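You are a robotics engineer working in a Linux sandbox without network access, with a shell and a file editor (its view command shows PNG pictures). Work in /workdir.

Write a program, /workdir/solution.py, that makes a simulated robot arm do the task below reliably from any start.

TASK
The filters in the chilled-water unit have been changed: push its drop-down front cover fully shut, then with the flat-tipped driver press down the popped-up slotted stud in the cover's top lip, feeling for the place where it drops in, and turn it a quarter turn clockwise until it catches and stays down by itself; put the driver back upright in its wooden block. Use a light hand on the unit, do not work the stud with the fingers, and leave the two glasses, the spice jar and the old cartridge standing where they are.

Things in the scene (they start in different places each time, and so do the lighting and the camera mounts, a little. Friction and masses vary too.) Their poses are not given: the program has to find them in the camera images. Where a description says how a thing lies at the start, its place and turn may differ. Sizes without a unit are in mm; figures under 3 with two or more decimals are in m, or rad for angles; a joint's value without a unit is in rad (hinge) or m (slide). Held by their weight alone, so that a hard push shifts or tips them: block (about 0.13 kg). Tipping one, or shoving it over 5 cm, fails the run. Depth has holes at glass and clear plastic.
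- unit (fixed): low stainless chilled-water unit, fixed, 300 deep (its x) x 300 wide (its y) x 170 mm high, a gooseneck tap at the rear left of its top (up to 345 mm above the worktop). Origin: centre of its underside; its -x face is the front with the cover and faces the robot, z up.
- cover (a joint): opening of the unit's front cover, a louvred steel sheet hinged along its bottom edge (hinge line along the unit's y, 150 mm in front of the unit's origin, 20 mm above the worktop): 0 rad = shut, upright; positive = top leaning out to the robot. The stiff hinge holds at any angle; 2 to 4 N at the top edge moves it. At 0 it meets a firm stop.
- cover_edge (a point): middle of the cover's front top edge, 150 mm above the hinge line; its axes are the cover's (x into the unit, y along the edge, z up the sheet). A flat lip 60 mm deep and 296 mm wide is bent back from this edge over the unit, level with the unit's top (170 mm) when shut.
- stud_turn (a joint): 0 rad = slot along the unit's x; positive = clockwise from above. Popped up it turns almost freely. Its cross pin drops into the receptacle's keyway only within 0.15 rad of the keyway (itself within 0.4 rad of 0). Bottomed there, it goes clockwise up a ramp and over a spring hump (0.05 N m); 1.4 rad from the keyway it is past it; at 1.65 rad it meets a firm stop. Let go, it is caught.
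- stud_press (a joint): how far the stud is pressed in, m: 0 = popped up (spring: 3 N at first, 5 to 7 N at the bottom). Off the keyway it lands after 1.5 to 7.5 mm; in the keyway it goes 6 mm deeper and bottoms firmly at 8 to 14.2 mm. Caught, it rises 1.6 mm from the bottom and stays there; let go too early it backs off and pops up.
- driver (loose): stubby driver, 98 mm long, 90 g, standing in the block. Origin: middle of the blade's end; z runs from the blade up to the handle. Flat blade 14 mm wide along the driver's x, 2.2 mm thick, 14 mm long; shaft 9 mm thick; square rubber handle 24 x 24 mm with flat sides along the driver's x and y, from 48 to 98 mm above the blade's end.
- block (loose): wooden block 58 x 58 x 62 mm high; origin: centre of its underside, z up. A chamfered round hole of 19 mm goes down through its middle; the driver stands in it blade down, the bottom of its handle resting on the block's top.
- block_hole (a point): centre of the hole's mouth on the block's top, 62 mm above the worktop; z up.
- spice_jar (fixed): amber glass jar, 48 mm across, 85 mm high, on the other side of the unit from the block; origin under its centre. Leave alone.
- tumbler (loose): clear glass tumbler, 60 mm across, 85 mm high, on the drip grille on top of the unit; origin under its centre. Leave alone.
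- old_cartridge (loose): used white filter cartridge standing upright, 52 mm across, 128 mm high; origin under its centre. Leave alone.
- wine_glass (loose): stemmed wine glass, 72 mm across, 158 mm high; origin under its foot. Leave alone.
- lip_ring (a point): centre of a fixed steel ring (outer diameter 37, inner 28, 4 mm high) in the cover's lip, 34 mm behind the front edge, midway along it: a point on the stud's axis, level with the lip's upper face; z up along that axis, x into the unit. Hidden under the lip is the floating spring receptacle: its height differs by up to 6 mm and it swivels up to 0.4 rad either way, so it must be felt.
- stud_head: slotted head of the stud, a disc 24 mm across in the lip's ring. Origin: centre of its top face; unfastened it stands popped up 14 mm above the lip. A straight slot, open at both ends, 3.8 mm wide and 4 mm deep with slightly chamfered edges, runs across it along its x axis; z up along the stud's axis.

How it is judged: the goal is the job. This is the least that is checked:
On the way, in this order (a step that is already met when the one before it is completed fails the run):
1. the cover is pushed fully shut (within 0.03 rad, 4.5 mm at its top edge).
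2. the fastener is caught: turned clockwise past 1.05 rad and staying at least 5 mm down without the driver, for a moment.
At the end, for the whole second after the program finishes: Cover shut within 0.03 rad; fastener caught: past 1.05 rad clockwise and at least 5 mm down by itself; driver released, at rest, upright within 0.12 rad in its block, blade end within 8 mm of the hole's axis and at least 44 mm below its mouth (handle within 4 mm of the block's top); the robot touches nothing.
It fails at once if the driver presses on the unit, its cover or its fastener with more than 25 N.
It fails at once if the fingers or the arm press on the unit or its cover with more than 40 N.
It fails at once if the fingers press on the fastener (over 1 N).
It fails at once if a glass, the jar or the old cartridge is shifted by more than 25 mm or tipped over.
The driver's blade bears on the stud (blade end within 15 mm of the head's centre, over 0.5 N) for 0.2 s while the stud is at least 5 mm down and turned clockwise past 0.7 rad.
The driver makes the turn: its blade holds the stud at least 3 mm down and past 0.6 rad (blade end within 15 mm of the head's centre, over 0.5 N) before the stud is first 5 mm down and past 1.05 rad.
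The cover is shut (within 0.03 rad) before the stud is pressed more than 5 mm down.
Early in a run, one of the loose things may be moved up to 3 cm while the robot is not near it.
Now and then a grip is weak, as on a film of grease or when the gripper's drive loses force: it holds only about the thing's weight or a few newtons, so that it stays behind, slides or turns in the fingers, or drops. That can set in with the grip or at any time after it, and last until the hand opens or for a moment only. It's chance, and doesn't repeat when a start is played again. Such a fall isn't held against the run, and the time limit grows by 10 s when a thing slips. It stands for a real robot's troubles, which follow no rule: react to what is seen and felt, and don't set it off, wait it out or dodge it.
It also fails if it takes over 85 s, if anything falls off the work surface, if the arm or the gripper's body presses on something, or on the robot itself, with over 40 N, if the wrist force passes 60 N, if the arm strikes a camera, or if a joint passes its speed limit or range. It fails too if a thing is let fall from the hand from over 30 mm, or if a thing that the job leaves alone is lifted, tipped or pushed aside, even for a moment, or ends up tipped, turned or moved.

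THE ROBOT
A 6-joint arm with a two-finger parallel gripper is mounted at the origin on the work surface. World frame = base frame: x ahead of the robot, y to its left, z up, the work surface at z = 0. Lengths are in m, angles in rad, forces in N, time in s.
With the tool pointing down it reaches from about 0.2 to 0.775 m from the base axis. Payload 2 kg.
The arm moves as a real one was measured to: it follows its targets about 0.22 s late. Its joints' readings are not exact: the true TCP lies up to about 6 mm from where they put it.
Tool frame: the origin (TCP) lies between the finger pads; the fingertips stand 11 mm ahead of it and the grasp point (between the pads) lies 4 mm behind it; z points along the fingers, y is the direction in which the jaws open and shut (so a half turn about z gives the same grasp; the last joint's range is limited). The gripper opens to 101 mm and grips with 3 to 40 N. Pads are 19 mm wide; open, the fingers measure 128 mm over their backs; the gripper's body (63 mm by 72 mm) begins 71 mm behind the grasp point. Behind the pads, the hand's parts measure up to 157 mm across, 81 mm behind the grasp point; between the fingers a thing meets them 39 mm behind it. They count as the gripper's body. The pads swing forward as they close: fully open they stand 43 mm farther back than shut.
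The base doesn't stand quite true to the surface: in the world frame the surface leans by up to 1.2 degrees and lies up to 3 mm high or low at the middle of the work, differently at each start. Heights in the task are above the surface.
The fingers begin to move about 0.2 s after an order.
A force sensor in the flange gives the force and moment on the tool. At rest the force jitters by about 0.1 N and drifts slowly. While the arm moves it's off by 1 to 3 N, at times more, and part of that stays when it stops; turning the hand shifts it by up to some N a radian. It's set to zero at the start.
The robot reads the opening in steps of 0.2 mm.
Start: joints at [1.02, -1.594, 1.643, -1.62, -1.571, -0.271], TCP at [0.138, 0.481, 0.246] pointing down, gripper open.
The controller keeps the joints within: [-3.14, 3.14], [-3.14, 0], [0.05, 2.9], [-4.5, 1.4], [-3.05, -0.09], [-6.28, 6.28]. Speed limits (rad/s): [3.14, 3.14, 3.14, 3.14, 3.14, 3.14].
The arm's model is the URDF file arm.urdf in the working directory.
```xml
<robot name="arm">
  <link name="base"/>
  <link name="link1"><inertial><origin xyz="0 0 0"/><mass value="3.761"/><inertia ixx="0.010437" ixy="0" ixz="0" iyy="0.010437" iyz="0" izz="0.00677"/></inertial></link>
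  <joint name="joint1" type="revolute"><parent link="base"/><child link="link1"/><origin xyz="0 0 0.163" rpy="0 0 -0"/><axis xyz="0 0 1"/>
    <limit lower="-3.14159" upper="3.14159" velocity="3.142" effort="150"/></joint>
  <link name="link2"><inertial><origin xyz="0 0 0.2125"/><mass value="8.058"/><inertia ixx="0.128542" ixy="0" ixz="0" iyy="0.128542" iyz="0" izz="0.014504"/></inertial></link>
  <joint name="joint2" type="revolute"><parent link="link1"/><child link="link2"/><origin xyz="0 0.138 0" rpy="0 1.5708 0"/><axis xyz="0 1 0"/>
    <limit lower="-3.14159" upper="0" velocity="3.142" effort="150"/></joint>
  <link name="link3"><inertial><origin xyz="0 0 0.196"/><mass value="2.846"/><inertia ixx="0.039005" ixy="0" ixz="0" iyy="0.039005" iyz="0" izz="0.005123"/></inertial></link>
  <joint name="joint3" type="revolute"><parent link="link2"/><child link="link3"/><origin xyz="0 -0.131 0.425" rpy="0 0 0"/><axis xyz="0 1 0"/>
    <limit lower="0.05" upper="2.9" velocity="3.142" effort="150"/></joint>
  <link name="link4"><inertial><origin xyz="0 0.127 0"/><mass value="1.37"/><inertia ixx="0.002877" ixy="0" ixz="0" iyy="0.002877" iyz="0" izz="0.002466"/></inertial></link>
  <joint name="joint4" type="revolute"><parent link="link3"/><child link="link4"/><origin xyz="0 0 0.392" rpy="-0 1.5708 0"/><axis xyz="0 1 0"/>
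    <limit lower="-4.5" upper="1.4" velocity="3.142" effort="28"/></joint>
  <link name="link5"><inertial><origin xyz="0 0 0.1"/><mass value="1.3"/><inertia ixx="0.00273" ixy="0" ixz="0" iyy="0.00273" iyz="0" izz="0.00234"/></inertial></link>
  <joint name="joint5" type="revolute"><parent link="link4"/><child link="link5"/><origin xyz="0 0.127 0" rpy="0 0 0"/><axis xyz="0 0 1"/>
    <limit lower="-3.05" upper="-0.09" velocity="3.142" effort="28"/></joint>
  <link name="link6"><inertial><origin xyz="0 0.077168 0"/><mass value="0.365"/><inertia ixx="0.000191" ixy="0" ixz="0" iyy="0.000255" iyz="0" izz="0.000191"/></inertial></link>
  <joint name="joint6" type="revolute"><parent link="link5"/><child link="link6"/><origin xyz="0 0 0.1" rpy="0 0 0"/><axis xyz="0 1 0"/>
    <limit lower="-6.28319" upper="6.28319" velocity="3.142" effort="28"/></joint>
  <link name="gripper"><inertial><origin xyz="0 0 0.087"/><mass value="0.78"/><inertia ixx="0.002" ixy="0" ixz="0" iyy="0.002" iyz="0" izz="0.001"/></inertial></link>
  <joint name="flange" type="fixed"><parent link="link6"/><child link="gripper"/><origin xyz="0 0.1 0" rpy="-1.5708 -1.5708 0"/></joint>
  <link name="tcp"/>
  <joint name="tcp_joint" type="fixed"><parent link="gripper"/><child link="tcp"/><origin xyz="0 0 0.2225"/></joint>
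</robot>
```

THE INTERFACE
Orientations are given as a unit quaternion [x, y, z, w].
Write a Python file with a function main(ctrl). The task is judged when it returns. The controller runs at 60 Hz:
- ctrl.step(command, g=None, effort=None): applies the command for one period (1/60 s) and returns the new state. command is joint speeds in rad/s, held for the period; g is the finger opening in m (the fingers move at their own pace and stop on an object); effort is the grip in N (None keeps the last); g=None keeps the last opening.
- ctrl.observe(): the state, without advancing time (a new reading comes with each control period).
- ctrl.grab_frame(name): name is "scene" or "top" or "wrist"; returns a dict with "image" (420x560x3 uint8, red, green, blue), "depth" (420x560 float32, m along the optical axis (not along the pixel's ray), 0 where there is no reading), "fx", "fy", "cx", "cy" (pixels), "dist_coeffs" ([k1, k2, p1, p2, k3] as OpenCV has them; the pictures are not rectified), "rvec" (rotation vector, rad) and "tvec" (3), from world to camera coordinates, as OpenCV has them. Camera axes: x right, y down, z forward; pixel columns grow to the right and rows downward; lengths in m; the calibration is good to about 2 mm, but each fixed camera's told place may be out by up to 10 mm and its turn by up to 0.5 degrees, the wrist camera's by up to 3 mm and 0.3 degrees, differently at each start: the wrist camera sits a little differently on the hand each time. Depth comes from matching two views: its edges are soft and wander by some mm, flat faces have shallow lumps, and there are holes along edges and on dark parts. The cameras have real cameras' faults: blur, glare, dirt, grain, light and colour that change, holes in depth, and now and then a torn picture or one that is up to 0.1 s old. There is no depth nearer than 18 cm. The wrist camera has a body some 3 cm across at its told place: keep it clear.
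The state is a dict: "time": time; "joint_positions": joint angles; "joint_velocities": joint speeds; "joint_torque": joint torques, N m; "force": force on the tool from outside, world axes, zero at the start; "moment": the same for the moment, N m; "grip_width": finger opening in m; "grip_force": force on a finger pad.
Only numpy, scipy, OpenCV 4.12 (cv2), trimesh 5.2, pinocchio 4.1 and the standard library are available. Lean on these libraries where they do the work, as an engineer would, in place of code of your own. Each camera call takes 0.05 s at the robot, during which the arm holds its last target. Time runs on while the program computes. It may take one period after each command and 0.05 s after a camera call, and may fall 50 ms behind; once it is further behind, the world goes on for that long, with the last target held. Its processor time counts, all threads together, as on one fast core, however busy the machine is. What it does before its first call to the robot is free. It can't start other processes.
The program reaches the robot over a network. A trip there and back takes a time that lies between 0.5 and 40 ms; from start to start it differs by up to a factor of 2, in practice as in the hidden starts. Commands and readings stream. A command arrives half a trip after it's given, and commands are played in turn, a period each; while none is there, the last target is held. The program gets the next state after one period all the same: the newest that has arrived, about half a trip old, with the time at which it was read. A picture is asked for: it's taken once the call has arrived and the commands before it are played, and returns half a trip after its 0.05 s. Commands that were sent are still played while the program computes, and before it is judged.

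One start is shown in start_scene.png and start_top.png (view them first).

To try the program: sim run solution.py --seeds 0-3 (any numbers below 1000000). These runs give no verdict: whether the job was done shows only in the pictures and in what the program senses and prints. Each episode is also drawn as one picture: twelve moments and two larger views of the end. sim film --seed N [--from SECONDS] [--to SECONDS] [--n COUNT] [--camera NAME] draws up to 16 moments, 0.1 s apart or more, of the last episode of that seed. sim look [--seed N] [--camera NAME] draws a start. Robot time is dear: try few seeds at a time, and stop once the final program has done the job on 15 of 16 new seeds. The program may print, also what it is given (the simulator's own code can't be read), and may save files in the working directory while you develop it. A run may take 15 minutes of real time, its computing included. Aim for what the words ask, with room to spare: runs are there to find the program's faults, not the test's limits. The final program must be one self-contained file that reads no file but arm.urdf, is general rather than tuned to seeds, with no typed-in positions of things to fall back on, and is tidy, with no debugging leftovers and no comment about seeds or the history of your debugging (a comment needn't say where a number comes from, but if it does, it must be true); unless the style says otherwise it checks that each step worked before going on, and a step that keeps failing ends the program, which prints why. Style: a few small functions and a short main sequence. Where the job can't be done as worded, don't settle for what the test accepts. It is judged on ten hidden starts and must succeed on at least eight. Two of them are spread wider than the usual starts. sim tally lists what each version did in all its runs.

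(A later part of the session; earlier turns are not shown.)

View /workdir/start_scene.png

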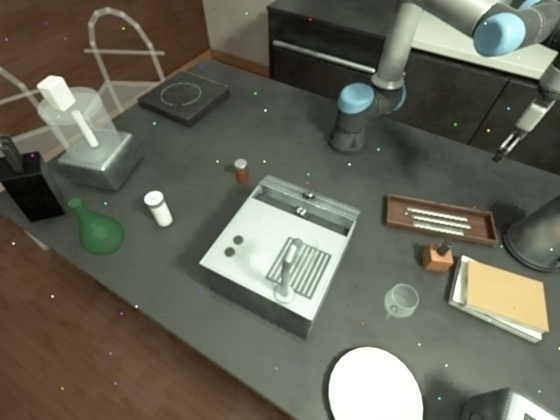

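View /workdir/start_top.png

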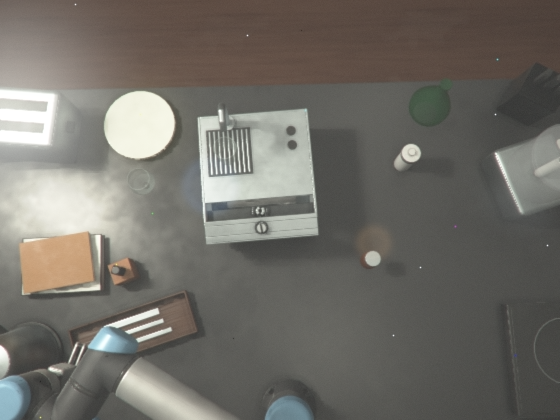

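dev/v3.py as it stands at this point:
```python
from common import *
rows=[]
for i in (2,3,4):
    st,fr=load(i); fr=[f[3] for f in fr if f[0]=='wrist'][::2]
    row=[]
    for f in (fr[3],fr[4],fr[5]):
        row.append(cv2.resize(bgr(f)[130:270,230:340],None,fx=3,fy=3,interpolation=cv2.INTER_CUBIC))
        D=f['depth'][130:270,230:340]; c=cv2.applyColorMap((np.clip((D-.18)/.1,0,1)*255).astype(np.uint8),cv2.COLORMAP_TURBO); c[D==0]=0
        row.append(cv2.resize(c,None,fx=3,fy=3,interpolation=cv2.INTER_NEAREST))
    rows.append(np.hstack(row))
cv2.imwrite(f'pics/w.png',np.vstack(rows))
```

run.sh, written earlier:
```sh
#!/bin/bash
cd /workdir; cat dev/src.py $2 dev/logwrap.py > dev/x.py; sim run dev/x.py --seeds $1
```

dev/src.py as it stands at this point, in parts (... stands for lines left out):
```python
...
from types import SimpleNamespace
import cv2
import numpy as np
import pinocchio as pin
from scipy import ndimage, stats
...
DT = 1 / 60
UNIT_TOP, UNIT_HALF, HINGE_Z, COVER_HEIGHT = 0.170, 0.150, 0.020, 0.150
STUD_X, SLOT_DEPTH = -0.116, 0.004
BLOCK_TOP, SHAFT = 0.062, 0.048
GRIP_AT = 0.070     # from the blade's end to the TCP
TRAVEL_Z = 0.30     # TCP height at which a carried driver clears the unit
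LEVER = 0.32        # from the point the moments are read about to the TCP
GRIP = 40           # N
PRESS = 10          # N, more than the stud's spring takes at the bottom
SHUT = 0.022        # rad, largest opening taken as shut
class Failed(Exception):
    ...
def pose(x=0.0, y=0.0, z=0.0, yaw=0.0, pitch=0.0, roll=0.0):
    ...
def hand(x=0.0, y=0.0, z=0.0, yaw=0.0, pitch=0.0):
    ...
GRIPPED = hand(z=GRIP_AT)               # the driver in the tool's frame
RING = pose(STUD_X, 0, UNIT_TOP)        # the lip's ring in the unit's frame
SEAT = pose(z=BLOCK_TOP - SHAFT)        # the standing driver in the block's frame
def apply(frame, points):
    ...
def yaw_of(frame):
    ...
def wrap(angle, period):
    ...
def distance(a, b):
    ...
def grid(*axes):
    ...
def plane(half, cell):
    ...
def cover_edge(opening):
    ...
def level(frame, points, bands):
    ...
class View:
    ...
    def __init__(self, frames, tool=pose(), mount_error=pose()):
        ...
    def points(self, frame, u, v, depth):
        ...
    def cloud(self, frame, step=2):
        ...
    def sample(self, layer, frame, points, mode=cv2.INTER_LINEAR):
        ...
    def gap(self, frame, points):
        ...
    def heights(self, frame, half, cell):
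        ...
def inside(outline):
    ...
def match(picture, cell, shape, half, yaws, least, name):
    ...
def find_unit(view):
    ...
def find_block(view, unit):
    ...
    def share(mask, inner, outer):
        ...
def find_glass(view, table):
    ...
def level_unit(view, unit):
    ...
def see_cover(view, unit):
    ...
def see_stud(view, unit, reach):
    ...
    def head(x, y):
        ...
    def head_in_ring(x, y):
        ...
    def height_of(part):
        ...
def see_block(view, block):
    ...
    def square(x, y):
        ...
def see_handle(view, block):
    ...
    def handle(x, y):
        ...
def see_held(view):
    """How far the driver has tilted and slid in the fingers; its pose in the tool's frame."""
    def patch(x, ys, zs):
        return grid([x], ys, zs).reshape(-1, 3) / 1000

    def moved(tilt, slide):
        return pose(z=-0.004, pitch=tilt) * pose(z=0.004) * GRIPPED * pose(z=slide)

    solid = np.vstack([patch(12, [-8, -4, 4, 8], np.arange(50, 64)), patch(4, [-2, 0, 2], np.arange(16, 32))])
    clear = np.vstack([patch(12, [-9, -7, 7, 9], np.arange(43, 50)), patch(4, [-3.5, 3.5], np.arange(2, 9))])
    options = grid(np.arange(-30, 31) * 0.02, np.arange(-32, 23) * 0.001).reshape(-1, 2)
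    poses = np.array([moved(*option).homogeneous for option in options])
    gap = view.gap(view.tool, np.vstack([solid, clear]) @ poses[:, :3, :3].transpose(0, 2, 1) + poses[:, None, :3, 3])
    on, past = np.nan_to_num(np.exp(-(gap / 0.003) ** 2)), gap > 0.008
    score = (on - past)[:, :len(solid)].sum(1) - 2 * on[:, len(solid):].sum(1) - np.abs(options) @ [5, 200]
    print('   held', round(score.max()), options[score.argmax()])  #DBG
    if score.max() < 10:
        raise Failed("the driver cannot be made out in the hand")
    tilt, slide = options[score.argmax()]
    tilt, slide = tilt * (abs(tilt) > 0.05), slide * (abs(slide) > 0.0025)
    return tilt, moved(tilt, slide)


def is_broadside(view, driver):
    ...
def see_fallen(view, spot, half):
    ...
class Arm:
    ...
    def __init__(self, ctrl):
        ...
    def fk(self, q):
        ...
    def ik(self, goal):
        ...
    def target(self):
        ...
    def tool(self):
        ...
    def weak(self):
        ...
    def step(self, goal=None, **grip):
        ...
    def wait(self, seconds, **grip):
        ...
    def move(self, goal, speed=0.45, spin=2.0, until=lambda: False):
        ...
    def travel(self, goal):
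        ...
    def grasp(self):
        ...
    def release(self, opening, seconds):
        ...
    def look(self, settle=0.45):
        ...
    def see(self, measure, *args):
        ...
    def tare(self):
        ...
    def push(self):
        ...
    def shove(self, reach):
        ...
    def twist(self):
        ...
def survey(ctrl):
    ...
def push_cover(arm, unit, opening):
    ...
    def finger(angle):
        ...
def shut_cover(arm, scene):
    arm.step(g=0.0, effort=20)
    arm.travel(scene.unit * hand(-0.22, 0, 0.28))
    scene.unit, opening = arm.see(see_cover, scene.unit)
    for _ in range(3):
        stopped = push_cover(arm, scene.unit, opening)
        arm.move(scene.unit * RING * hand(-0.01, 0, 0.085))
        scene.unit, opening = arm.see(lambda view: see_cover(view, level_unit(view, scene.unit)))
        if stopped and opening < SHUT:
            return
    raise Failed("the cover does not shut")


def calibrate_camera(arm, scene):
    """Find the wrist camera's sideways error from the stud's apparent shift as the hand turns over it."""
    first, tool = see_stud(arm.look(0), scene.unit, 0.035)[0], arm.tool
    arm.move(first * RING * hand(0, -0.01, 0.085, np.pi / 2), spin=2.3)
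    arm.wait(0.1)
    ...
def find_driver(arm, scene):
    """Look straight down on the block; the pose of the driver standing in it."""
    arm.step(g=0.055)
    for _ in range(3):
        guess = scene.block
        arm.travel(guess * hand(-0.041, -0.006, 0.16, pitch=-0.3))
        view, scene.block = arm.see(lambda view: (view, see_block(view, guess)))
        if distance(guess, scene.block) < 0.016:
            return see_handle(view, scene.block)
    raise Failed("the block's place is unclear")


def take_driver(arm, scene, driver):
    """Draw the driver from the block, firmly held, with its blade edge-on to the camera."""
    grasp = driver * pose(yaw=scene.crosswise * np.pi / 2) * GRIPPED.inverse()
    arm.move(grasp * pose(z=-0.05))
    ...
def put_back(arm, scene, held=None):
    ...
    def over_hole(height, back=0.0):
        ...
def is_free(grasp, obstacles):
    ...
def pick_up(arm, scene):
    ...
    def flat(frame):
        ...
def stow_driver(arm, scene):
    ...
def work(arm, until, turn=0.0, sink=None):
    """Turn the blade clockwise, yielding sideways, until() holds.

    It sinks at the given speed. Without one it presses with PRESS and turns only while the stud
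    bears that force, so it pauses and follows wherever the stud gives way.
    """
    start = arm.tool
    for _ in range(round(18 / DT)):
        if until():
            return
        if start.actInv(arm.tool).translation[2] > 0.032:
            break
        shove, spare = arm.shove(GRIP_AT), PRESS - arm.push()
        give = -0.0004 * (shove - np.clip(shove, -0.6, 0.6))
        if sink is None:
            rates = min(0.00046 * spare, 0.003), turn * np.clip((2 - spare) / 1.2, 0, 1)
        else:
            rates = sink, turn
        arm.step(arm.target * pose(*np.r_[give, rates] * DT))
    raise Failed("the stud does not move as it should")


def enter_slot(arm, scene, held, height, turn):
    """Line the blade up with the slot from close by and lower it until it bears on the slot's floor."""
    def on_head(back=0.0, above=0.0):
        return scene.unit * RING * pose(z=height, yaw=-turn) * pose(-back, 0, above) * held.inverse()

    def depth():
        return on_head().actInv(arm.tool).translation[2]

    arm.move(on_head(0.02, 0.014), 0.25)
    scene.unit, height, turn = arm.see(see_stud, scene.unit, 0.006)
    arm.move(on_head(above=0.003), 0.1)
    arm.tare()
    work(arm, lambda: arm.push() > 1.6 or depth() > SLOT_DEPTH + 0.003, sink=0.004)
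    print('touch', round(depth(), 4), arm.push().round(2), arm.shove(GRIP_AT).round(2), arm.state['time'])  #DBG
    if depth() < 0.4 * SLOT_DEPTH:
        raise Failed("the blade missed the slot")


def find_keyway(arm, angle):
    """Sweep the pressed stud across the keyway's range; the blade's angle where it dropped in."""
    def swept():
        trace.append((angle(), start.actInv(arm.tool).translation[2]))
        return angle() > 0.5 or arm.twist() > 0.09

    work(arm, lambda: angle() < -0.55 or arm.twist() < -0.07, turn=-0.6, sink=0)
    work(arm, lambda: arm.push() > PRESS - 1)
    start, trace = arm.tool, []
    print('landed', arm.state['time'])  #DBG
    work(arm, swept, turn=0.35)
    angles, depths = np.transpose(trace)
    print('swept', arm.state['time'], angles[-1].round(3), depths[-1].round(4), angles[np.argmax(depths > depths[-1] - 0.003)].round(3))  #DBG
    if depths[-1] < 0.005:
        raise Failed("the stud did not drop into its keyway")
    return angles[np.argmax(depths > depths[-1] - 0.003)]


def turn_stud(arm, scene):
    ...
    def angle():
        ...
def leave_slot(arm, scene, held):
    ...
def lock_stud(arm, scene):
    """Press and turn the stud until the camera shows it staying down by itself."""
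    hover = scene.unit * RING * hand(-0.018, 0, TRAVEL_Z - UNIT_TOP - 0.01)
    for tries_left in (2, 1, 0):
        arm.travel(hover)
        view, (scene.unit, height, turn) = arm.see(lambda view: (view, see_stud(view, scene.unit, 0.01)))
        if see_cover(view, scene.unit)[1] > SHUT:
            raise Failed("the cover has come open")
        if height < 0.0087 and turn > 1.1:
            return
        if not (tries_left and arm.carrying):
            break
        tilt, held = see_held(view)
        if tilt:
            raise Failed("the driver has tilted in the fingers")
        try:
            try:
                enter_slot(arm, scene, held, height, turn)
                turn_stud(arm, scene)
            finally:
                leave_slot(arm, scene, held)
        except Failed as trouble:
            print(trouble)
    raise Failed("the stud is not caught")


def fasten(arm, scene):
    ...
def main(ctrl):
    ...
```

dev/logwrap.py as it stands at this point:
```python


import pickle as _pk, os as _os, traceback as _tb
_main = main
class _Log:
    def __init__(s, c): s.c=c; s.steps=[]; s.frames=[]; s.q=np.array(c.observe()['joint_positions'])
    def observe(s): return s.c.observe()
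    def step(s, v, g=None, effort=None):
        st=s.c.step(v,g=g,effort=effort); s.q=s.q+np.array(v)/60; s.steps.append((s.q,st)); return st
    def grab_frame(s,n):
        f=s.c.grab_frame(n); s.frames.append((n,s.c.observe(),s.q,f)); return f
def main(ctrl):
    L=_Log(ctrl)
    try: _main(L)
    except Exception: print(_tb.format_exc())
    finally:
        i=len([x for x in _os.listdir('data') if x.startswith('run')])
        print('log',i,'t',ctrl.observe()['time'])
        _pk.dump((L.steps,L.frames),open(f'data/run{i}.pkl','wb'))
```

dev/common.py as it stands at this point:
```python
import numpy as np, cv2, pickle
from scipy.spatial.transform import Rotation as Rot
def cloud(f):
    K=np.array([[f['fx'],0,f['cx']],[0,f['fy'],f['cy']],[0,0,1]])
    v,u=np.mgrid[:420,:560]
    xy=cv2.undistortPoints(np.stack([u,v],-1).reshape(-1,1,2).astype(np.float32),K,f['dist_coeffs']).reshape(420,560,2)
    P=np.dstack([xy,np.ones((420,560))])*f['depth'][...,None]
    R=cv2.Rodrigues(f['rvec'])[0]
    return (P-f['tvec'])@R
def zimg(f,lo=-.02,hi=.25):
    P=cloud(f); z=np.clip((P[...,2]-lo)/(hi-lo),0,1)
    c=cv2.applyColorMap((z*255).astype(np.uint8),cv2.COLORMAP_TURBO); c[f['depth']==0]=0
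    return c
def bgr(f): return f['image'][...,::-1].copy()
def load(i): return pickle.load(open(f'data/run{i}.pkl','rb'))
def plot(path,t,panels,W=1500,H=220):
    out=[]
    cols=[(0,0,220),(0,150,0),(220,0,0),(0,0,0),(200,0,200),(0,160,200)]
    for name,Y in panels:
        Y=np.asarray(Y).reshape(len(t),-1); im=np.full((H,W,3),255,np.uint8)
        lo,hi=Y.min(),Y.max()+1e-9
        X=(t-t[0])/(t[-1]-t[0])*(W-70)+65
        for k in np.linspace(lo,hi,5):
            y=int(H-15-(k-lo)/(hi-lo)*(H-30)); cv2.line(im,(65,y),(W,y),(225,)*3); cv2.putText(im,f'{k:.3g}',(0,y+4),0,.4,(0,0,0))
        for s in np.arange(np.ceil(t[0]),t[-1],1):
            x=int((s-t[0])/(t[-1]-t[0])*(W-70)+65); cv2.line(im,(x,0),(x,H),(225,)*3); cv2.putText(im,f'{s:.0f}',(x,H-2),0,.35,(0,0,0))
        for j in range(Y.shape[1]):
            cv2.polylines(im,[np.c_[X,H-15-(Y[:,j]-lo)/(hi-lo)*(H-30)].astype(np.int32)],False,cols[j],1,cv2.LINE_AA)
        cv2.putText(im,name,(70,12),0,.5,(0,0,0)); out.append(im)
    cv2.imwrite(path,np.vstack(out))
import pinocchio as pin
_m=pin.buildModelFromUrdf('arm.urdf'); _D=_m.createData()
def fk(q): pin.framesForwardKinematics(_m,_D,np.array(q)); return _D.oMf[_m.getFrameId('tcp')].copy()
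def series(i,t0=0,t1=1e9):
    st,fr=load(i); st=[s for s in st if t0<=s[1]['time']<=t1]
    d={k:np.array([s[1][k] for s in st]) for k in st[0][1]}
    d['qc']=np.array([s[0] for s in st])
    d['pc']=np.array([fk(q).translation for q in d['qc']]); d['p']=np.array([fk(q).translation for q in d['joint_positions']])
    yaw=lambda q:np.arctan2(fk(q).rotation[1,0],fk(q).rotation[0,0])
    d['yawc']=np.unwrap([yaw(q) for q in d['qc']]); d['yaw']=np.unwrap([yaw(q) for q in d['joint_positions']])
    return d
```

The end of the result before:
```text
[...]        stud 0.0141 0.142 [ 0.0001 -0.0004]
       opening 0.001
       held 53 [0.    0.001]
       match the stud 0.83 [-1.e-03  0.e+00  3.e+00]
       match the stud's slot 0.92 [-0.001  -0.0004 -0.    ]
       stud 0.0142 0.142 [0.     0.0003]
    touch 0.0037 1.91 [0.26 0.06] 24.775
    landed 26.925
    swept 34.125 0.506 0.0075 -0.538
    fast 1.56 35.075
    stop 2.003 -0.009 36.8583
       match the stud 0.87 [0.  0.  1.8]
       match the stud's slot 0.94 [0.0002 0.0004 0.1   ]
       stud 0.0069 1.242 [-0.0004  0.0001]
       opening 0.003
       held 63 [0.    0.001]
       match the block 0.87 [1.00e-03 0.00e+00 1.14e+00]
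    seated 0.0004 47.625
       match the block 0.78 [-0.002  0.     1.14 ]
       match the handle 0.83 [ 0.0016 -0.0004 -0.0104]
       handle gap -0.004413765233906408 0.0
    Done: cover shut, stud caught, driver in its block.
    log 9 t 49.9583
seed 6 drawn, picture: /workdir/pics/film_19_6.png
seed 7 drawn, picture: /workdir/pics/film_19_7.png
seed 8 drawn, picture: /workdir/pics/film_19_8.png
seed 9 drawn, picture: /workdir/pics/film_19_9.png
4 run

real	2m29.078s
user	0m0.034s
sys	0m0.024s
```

```bash
cd /workdir; python - <<'E'
s=open('dev/src.py').read()
def R(a,b):
    global s
    assert a in s,a
    s=s.replace(a,b)
R("-0.0004 * (shove - np.clip(shove, -0.6, 0.6))","-0.0005 * (shove - np.clip(shove, -0.2, 0.2))")
R("tilt * (abs(tilt) > 0.05), slide * (abs(slide) > 0.0025)","tilt * (abs(tilt) > 0.07), slide * (abs(slide) > 0.0045)")
R("angle() < -0.55 or","angle() < -0.62 or")
a=s.index("    work(arm, lambda: arm.push() > 1.6"); b=s.index("def find_keyway")
s=s[:a]+'''    for _ in range(3):
        work(arm, lambda: arm.push() > 1.7 or depth() > SLOT_DEPTH + 0.005, sink=0.004)
        print('touch', round(depth(), 4), arm.push().round(2), arm.shove(GRIP_AT).round(2), arm.state['time'])  #DBG
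        if depth() > 0.45 * SLOT_DEPTH:
            return
        # Met early: on the slot's chamfer, yielding sideways takes the force off.
        end = arm.state["time"] + 0.8
        work(arm, lambda: arm.state["time"] > end, sink=0)
        if arm.push() > 1.7:
            break
    raise Failed("the blade missed the slot")


'''+s[b:]
R("def enter_slot(arm, scene, held, height, turn):","def enter_slot(arm, scene, held, height, turn, aside):")
R("pose(-back, 0, above) * held.inverse()\n\n    def depth","pose(-back, aside, above) * held.inverse()\n\n    def depth")
R("for tries_left in (2, 1, 0):","for aside in (0, 0.001, -0.001, None):")
R("if not (tries_left and arm.carrying):","if aside is None or not arm.carrying:")
R("held, height, turn)\n                turn_stud","held, height, turn, aside)\n                turn_stud")
open('dev/src.py','w').write(s)
w=open('dev/logwrap.py').read()
w=w.replace("_pk.dump((L.steps,L.frames),open(f'data/run{i}.pkl','wb'))","_pk.dump((L.steps,[]),open(f'data/run{i}.pkl','wb'))\n        for k,f in enumerate(L.frames): _pk.dump(f,open(f'data/fr{i}_{k:03d}.pkl','wb'))")
open('dev/logwrap.py','w').write(w)
c=open('dev/common.py').read()
c=c.replace("def load(i): return pickle.load(open(f'data/run{i}.pkl','rb'))","""import glob
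def load(i):
    st,fr=pickle.load(open(f'data/run{i}.pkl','rb'))
    return st, fr or [pickle.load(open(f,'rb')) for f in sorted(glob.glob(f'data/fr{i}_*.pkl'))]""")
open('dev/common.py','w').write(c)
E
rm data/run12.pkl; touch data/run12.pkl
cat > dev/inj_cross.py <<'E'

_survey = survey
def survey(ctrl):
    s=_survey(ctrl); s.crosswise=True; return s
E
cat > dev/inj_drop.py <<'E'

_step = Arm.step
def _inj(self, goal=None, **grip):
    k=getattr(self,'k',0)
    if k==0 and self.carrying and DROP(self): k=1; print('INJECT drop',self.state['time'],self.tool.translation)
    if k: k+=1
    if k==2: grip={'g':0.03}
    if k==18: grip={'g':0.0}
    self.k=k
    _step(self,goal,**grip)
Arm.step=_inj
E
(cat dev/inj_drop.py; echo "DROP=lambda a: abs(a.tool.translation[1])<0.36 and a.tool.translation[2]>0.27") > dev/inj_a.py
(cat dev/inj_drop.py; echo "DROP=lambda a: a.state['time']>35 and a.tool.translation[2]>0.27") > dev/inj_b.py
python - <<'E'
import sys; sys.path.insert(0,'dev')
from common import *
for i in (9,10,11):
    d=series(i); 
    for lo,hi in((5,9),(14,18),(23,42),(42,52)):
        m=(d['time']>lo)&(d['time']<hi); F=d['force'][m]; F=F-np.median(F,0)*(lo!=23); k=np.linalg.norm(F,axis=1).argmax(); print(i,d['time'][m][k],F[k].round(1),end=' | ')
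    print()
E
dev/run.sh 7 dev/inj_cross.py | grep -v match; dev/run.sh 8 dev/inj_a.py | grep -v match
```

```text
9 7.5333 [-8.4 -0.3  3.5] | 9 16.5167 [1.3 3.2 3.7] | 9 35.125 [-8.6 -2.3  9.6] | 9 47.7583 [-4.3 -2.6 13.4] | 
10 8.325 [-8.  -0.3  4.4] | 10 16.7167 [-1.3  3.9  2.9] | 10 38.6583 [ 7.6 12.3  9.8] | 10 50.0583 [-6.3 -2.4 17.2] | 
11 7.3 [-8.2  0.2  4.2] | 11 15.9833 [-3.1  4.1  7.4] | 11 35.0417 [ -2.9 -10.3  10.6] | 11 48.1167 [-4.1 -3.9 15. ] | 
seed 7: stopped at 85.00 s: out of time (85.0 s, 1.27 s of it while the program computed)
  peaks (forces smoothed over 0.04 s; joint_speed as a share of its limit): {'wrist_N': 15.69, 'joint_speed': 0.61}
  printed:
       unit [0.297 0.233]
       block 0.77683926 0.10973308
       opening 0.544
    cover stop 0.0 7.925
       opening -0.006
       stud 0.0138 -0.05 [-0.0022  0.0006]
       stud 0.0136 -0.025 [-0.0002 -0.0014]
    mount [-0.0006 -0.0008] 11.5333
       handle gap -0.004054488717172261 0.0
       held 66 [0.04 0.  ]
       broadside 0.39285714285714285
    taken 18.6083 0.023023000000000002 35.224226117134094
       stud 0.0137 -0.05 [-0.0002 -0.0002]
       opening 0.001
       held 57 [ 0.04  -0.001]
       stud 0.0136 -0.05 [0.     0.0002]
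    touch -0.0001 1.94 [ 0.36 -0.  ] 24.0917
    the blade missed the slot
       stud 0.0138 -0.05 [ 0.     -0.0002]
       opening 0.001
       held 57 [ 0.04  -0.001]
       stud 0.0136 -0.05 [0.0002 0.0002]
    touch -0.0003 2.19 [ 0.24 -0.01] 29.575
    the blade missed the slot
       stud 0.0137 -0.025 [-0.0002 -0.0002]
       opening -0.006
       held 58 [ 0.04  -0.001]
       stud 0.0137 -0.025 [0.0002 0.0002]
    touch -0.0001 1.98 [ 0.34 -0.04] 35.15
    the blade missed the slot
       stud 0.0137 -0.025 [-0.0004 -0.0002]
       opening -0.0
    the stud is not caught
       held 61 [0.04 0.  ]
    seated -0.0003 45.3833
       handle gap -0.0039754606942139226 0.0
       held 62 [ 0.04  -0.001]
       broadside 0.07142857142857142
    taken 51.2083 0.023023000000000002 35.19640803337097
       stud 0.0137 -0.025 [0.0002 0.    ]
       opening 0.001
       held 51 [ 0.04  -0.001]
       stud 0.0136 -0.025 [0.0002 0.0002]
    touch -0.0004 1.87 [0.19 0.01] 56.6917
    the blade missed the slot
       stud 0.0137 -0.025 [-0.0004 -0.0002]
       opening -0.002
       held 63 [ 0.04  -0.001]
       stud 0.0137 -0.025 [0.0004 0.0002]
    touch -0.0004 2.2 [0.19 0.03] 62.2083
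    the blade missed the slot
       stud 0.0136 -0.025 [-0.0004 -0.0002]
       opening 0.001
       held 57 [ 0.04  -0.002]
       stud 0.0136 -0.025 [0.0002 0.0002]
    touch -0.0004 1.99 [0.24 0.02] 67.6583
    the blade missed the slot
       stud 0.0137 -0.05 [-0.0002 -0.0002]
       opening 0.004
    the stud is not caught
       held 53 [ 0.04  -0.001]
    seated -0.0 77.8583
       handle gap -0.00389556320215248 0.0
       held 58 [ 0.04  -0.001]
       broadside 0.17857142857142858
    taken 83.6917 0.023023000000000002 35.22650957107544
seed 7 drawn, picture: /workdir/pics/film_20_7.png
1 run
seed 8: ran (35.67 s, 0.29 s of it while the program computed)
  peaks (forces smoothed over 0.04 s; joint_speed as a share of its limit): {'wrist_N': 13.2, 'joint_speed': 0.79}
  printed:
       unit [0.235 0.29 ]
       block 0.8668376 0.13728842
       opening 0.503
    cover stop -0.004 8.2417
       opening -0.0
       stud 0.0139 0.317 [-0.0035 -0.0018]
       stud 0.0139 0.292 [ 0.0007 -0.0024]
    mount [-0.0016 -0.0008] 11.8333
       handle gap -0.004420154204954896 0.0
       held 68 [0.02  0.003]
       broadside 0.0
    taken 18.3417 0.023023000000000002 35.15294909477234
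    INJECT drop 19.025 [0.4230972  0.27333473 0.27174844]
    the driver slipped out of the fingers
       ridge 0.0243 0.0502 [-0.05  -0.067  0.   ] 0.024324799
       ridge 0.0245 0.054 [-0.007  0.022  0.   ] 0.024458302
    slant 0.8 False [ 0.55254767 -1.31761703  2.05779114 -2.02516208 -2.32171155 -1.20925309]   R =
     -0.223193   0.957505   0.182674
      0.665726   0.286619  -0.688955
     -0.712035 -0.0321595  -0.701407
      p =  0.416358  0.115566 0.0206106
    
    slant 0.6 True [ 0.43479897 -1.43316119  2.09806923 -2.10785925 -2.15217557 -1.39837326]   R =
     -0.255036   0.957505   0.134691
       0.78933   0.286619  -0.542962
     -0.558494 -0.0321595  -0.828885
      p =  0.416358  0.115566 0.0206106
    
       broadside 0.14285714285714285
    the block is not in sight
    the block is not in sight
    the block is not in sight
    the block is not in sight
    Stopped: the driver cannot be got into its block
    log 13 t 34.3083
seed 8 drawn, picture: /workdir/pics/film_21_8.png
1 run
```

```bash
cd /workdir; sim film --seed 8 --from 23 --to 35 --n 12; cat > dev/v4.py <<'E'
from common import *
import sys
st,fr=load(int(sys.argv[1])); fr=[f[3] for f in fr if f[0]=='wrist'][::2]
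ks=[int(k) for k in sys.argv[2:]]
cv2.imwrite('pics/w.png',np.vstack([np.hstack([bgr(fr[k]) for k in ks]),np.hstack([zimg(fr[k]) for k in ks])])); print(len(fr))
E
python dev/v4.py 13 6 7 8; sim film --seed 7 --from 18.2 --to 18.6 --n 2 --camera wrist; ls -t pics | head -4
```

View /workdir/pics/w.png

View /workdir/pics/film_21_8.png

```text
picture: /workdir/pics/part_0_8.png
16
picture: /workdir/pics/part_1_7.png
part_1_7.png
w.png
part_0_8.png
film_21_8.png
```

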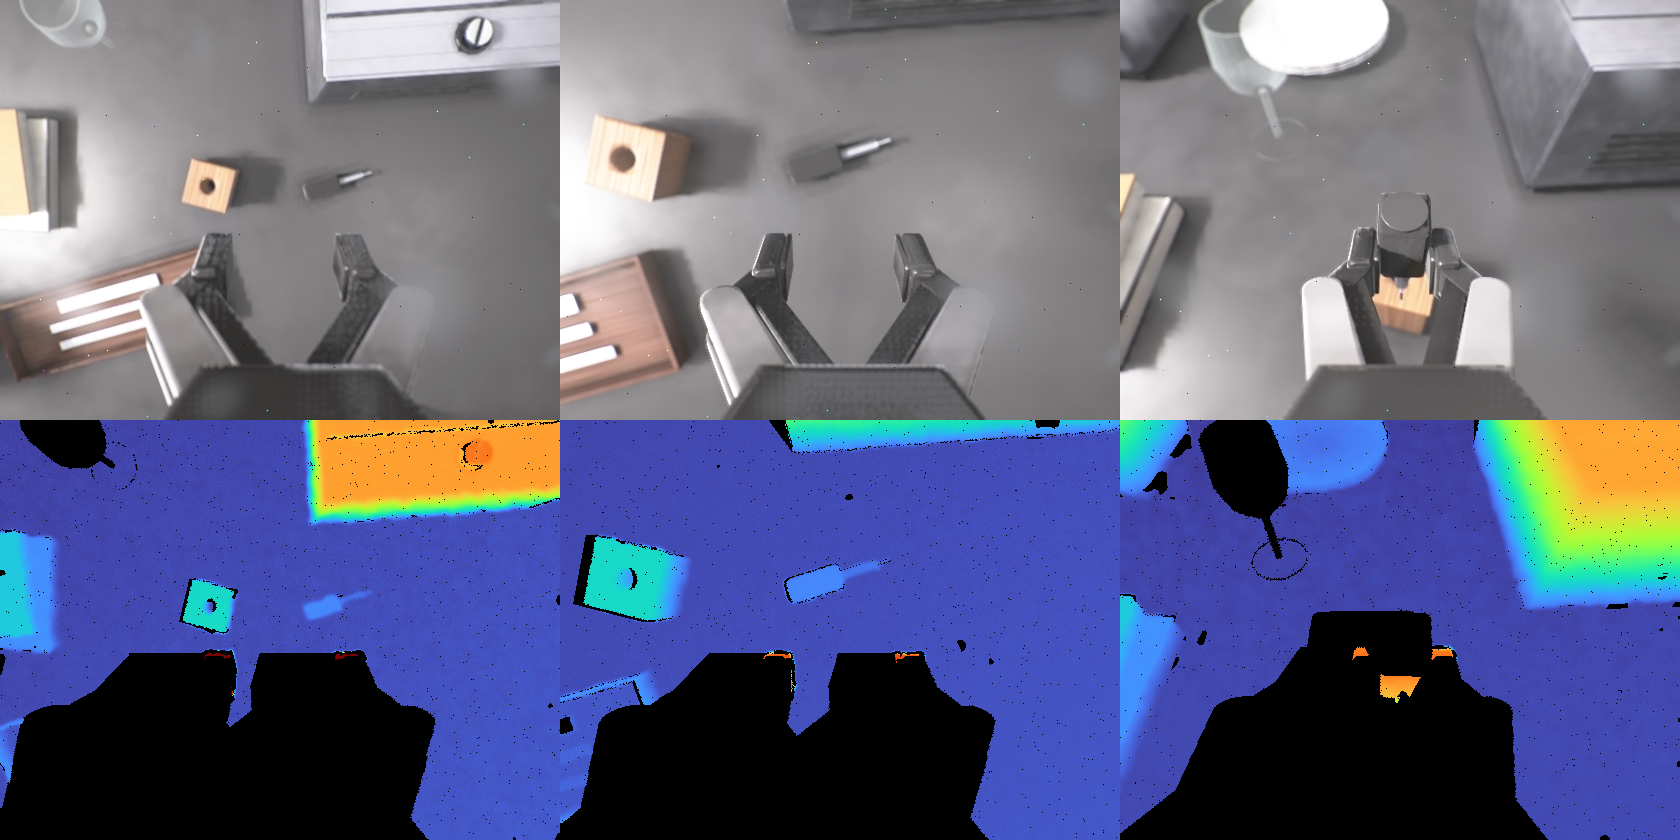

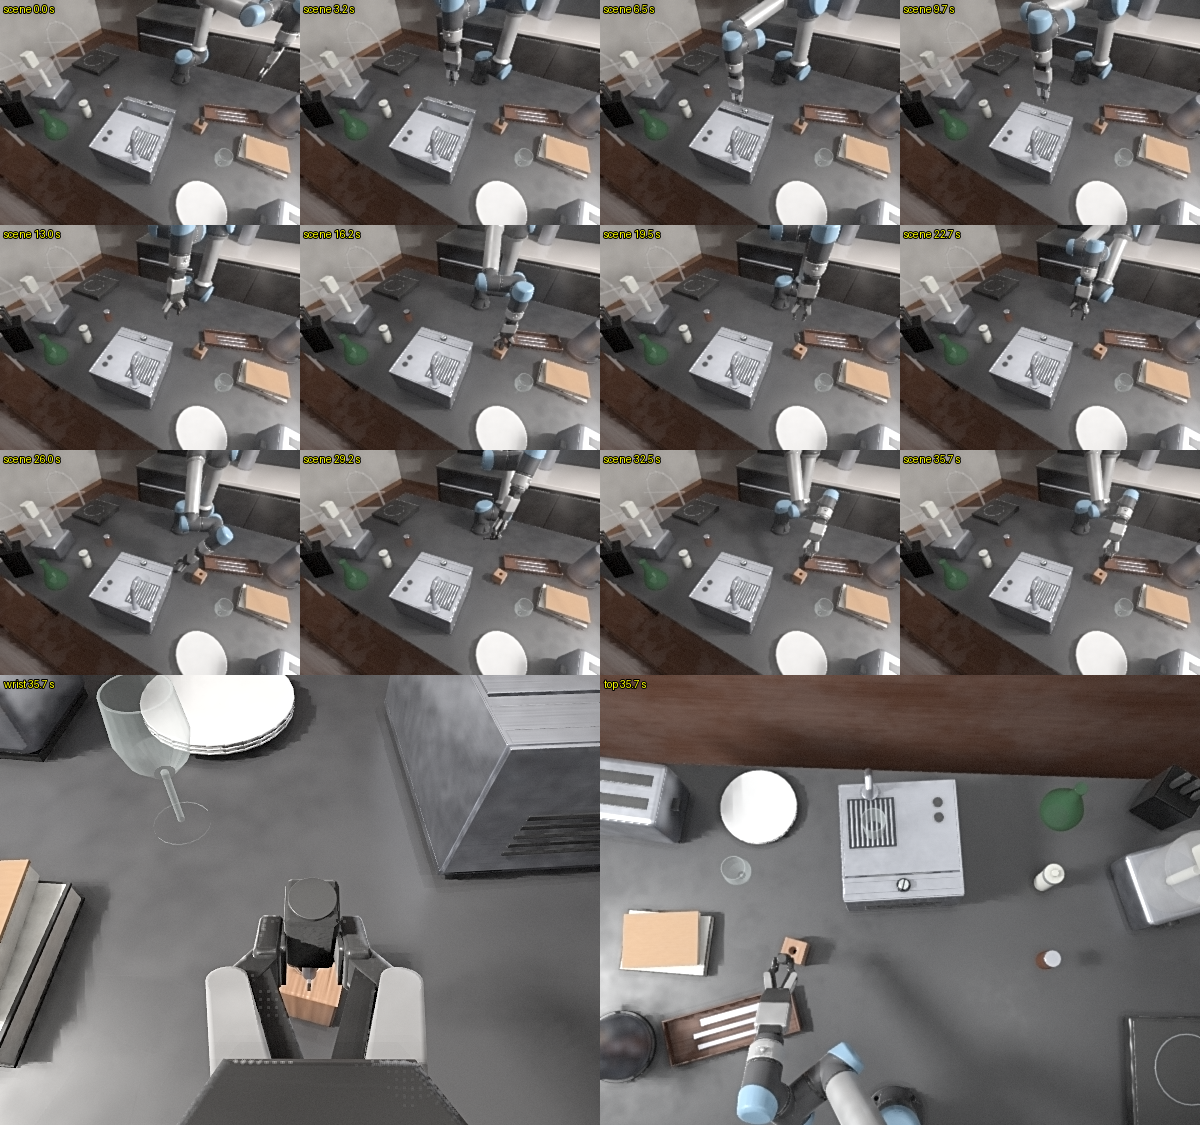

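```bash
cd /workdir; cat > dev/inj_c2.py <<'E'

def main(ctrl):
    arm=Arm(ctrl); scene=survey(ctrl); arm.step(g=.055)
    scene.block=see_block(arm.travel(scene.block*hand(-0.041,-0.006,0.16,pitch=-0.3)) or arm.look(),scene.block)
    for c in (True,False):
        d=find_driver(arm,scene); scene.crosswise=c if c else True
        try: take_driver(arm,scene,d)
        except Failed as e: print(e)
        arm.move(scene.block*hand(-0.02,0,0.2)); arm.look()
        arm.move(scene.block*hand(-0.07,0,0.17)); arm.look()
        put_back(arm,scene)
E
dev/run.sh 7-8 dev/inj_c2.py | grep -v match; cat > dev/v3.py <<'E'
from common import *
import sys
rows=[]
for i in map(int,sys.argv[1:]):
  st,fr=load(i); fr=[f for f in fr if f[0]=='wrist'][::2]
  fr=[f[3] for f in fr if f[1]['grip_width']<0.03]
  for g in (fr[:3],fr[5:8]):
    row=[]
    for f in g:
        row.append(cv2.resize(bgr(f)[160:230,245:320],None,fx=4,fy=4,interpolation=cv2.INTER_CUBIC))
        D=f['depth'][160:230,245:320]; c=cv2.applyColorMap((np.clip((D-.2)/.12,0,1)*255).astype(np.uint8),cv2.COLORMAP_TURBO); c[D==0]=0
        row.append(cv2.resize(c,None,fx=4,fy=4,interpolation=cv2.INTER_NEAREST))
    rows.append(np.hstack(row))
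cv2.imwrite(f'pics/w.png',np.vstack(rows))
E
python dev/v3.py 14 15
```

View /workdir/pics/w.png

```text
seed 7: ran (35.97 s, 0.57 s of it while the program computed)
  peaks (forces smoothed over 0.04 s; joint_speed as a share of its limit): {'wrist_N': 16.98, 'joint_speed': 0.67}
  printed:
       unit [0.297 0.233]
       block 0.77683926 0.10973308
       handle gap -0.004047792473278133 0.0
       held 68 [0.02  0.001]
       broadside 1.0
    taken 9.5333 0.023023000000000002 35.11229417270744
    the blade lies across the fingers
       held 68 [0.02  0.001]
    seated -0.0004 17.8333
       handle gap -0.004006365138153306 0.0
       held 56 [0.    0.002]
       broadside 0.0
    taken 24.5167 0.023023000000000002 35.20715832710266
       held 58 [-0.02   0.002]
    seated -0.0006 33.3167
    log 15 t 34.6
seed 8: ran (16.54 s, 0.35 s of it while the program computed)
  peaks (forces smoothed over 0.04 s; joint_speed as a share of its limit): {'wrist_N': 15.07, 'joint_speed': 0.6}
  printed:
       unit [0.235 0.29 ]
       block 0.8668376 0.13728842
       handle gap -0.004458430262629265 0.0
       held 43 [-0.14   0.003]
       broadside 0.0
    taken 8.5083 0.023023000000000002 35.18197953701019
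    the grip on the driver is not firm
       held 41 [-0.14   0.002]
    seated 0.0475 14.7417
    Traceback (most recent call last):
      File "/workdir/dev/x.py", line 808, in main
        try: _main(L)
             ~~~~~^^^
      File "/workdir/dev/x.py", line 794, in main
        put_back(arm,scene)
        ~~~~~~~~^^^^^^^^^^^
      File "/workdir/dev/x.py", line 561, in put_back
        raise Failed("the blade does not go into the block's hole")
    program.Failed: the blade does not go into the block's hole
    
    log 14 t 15.2417
seed 7 drawn, picture: /workdir/pics/film_23_7.png
seed 8 drawn, picture: /workdir/pics/film_23_8.png
2 run
Traceback (most recent call last):
  File "/workdir/dev/v3.py", line 13, in <module>
    rows.append(np.hstack(row))
                ~~~~~~~~~^^^^^
ValueError: need at least one array to concatenate
```

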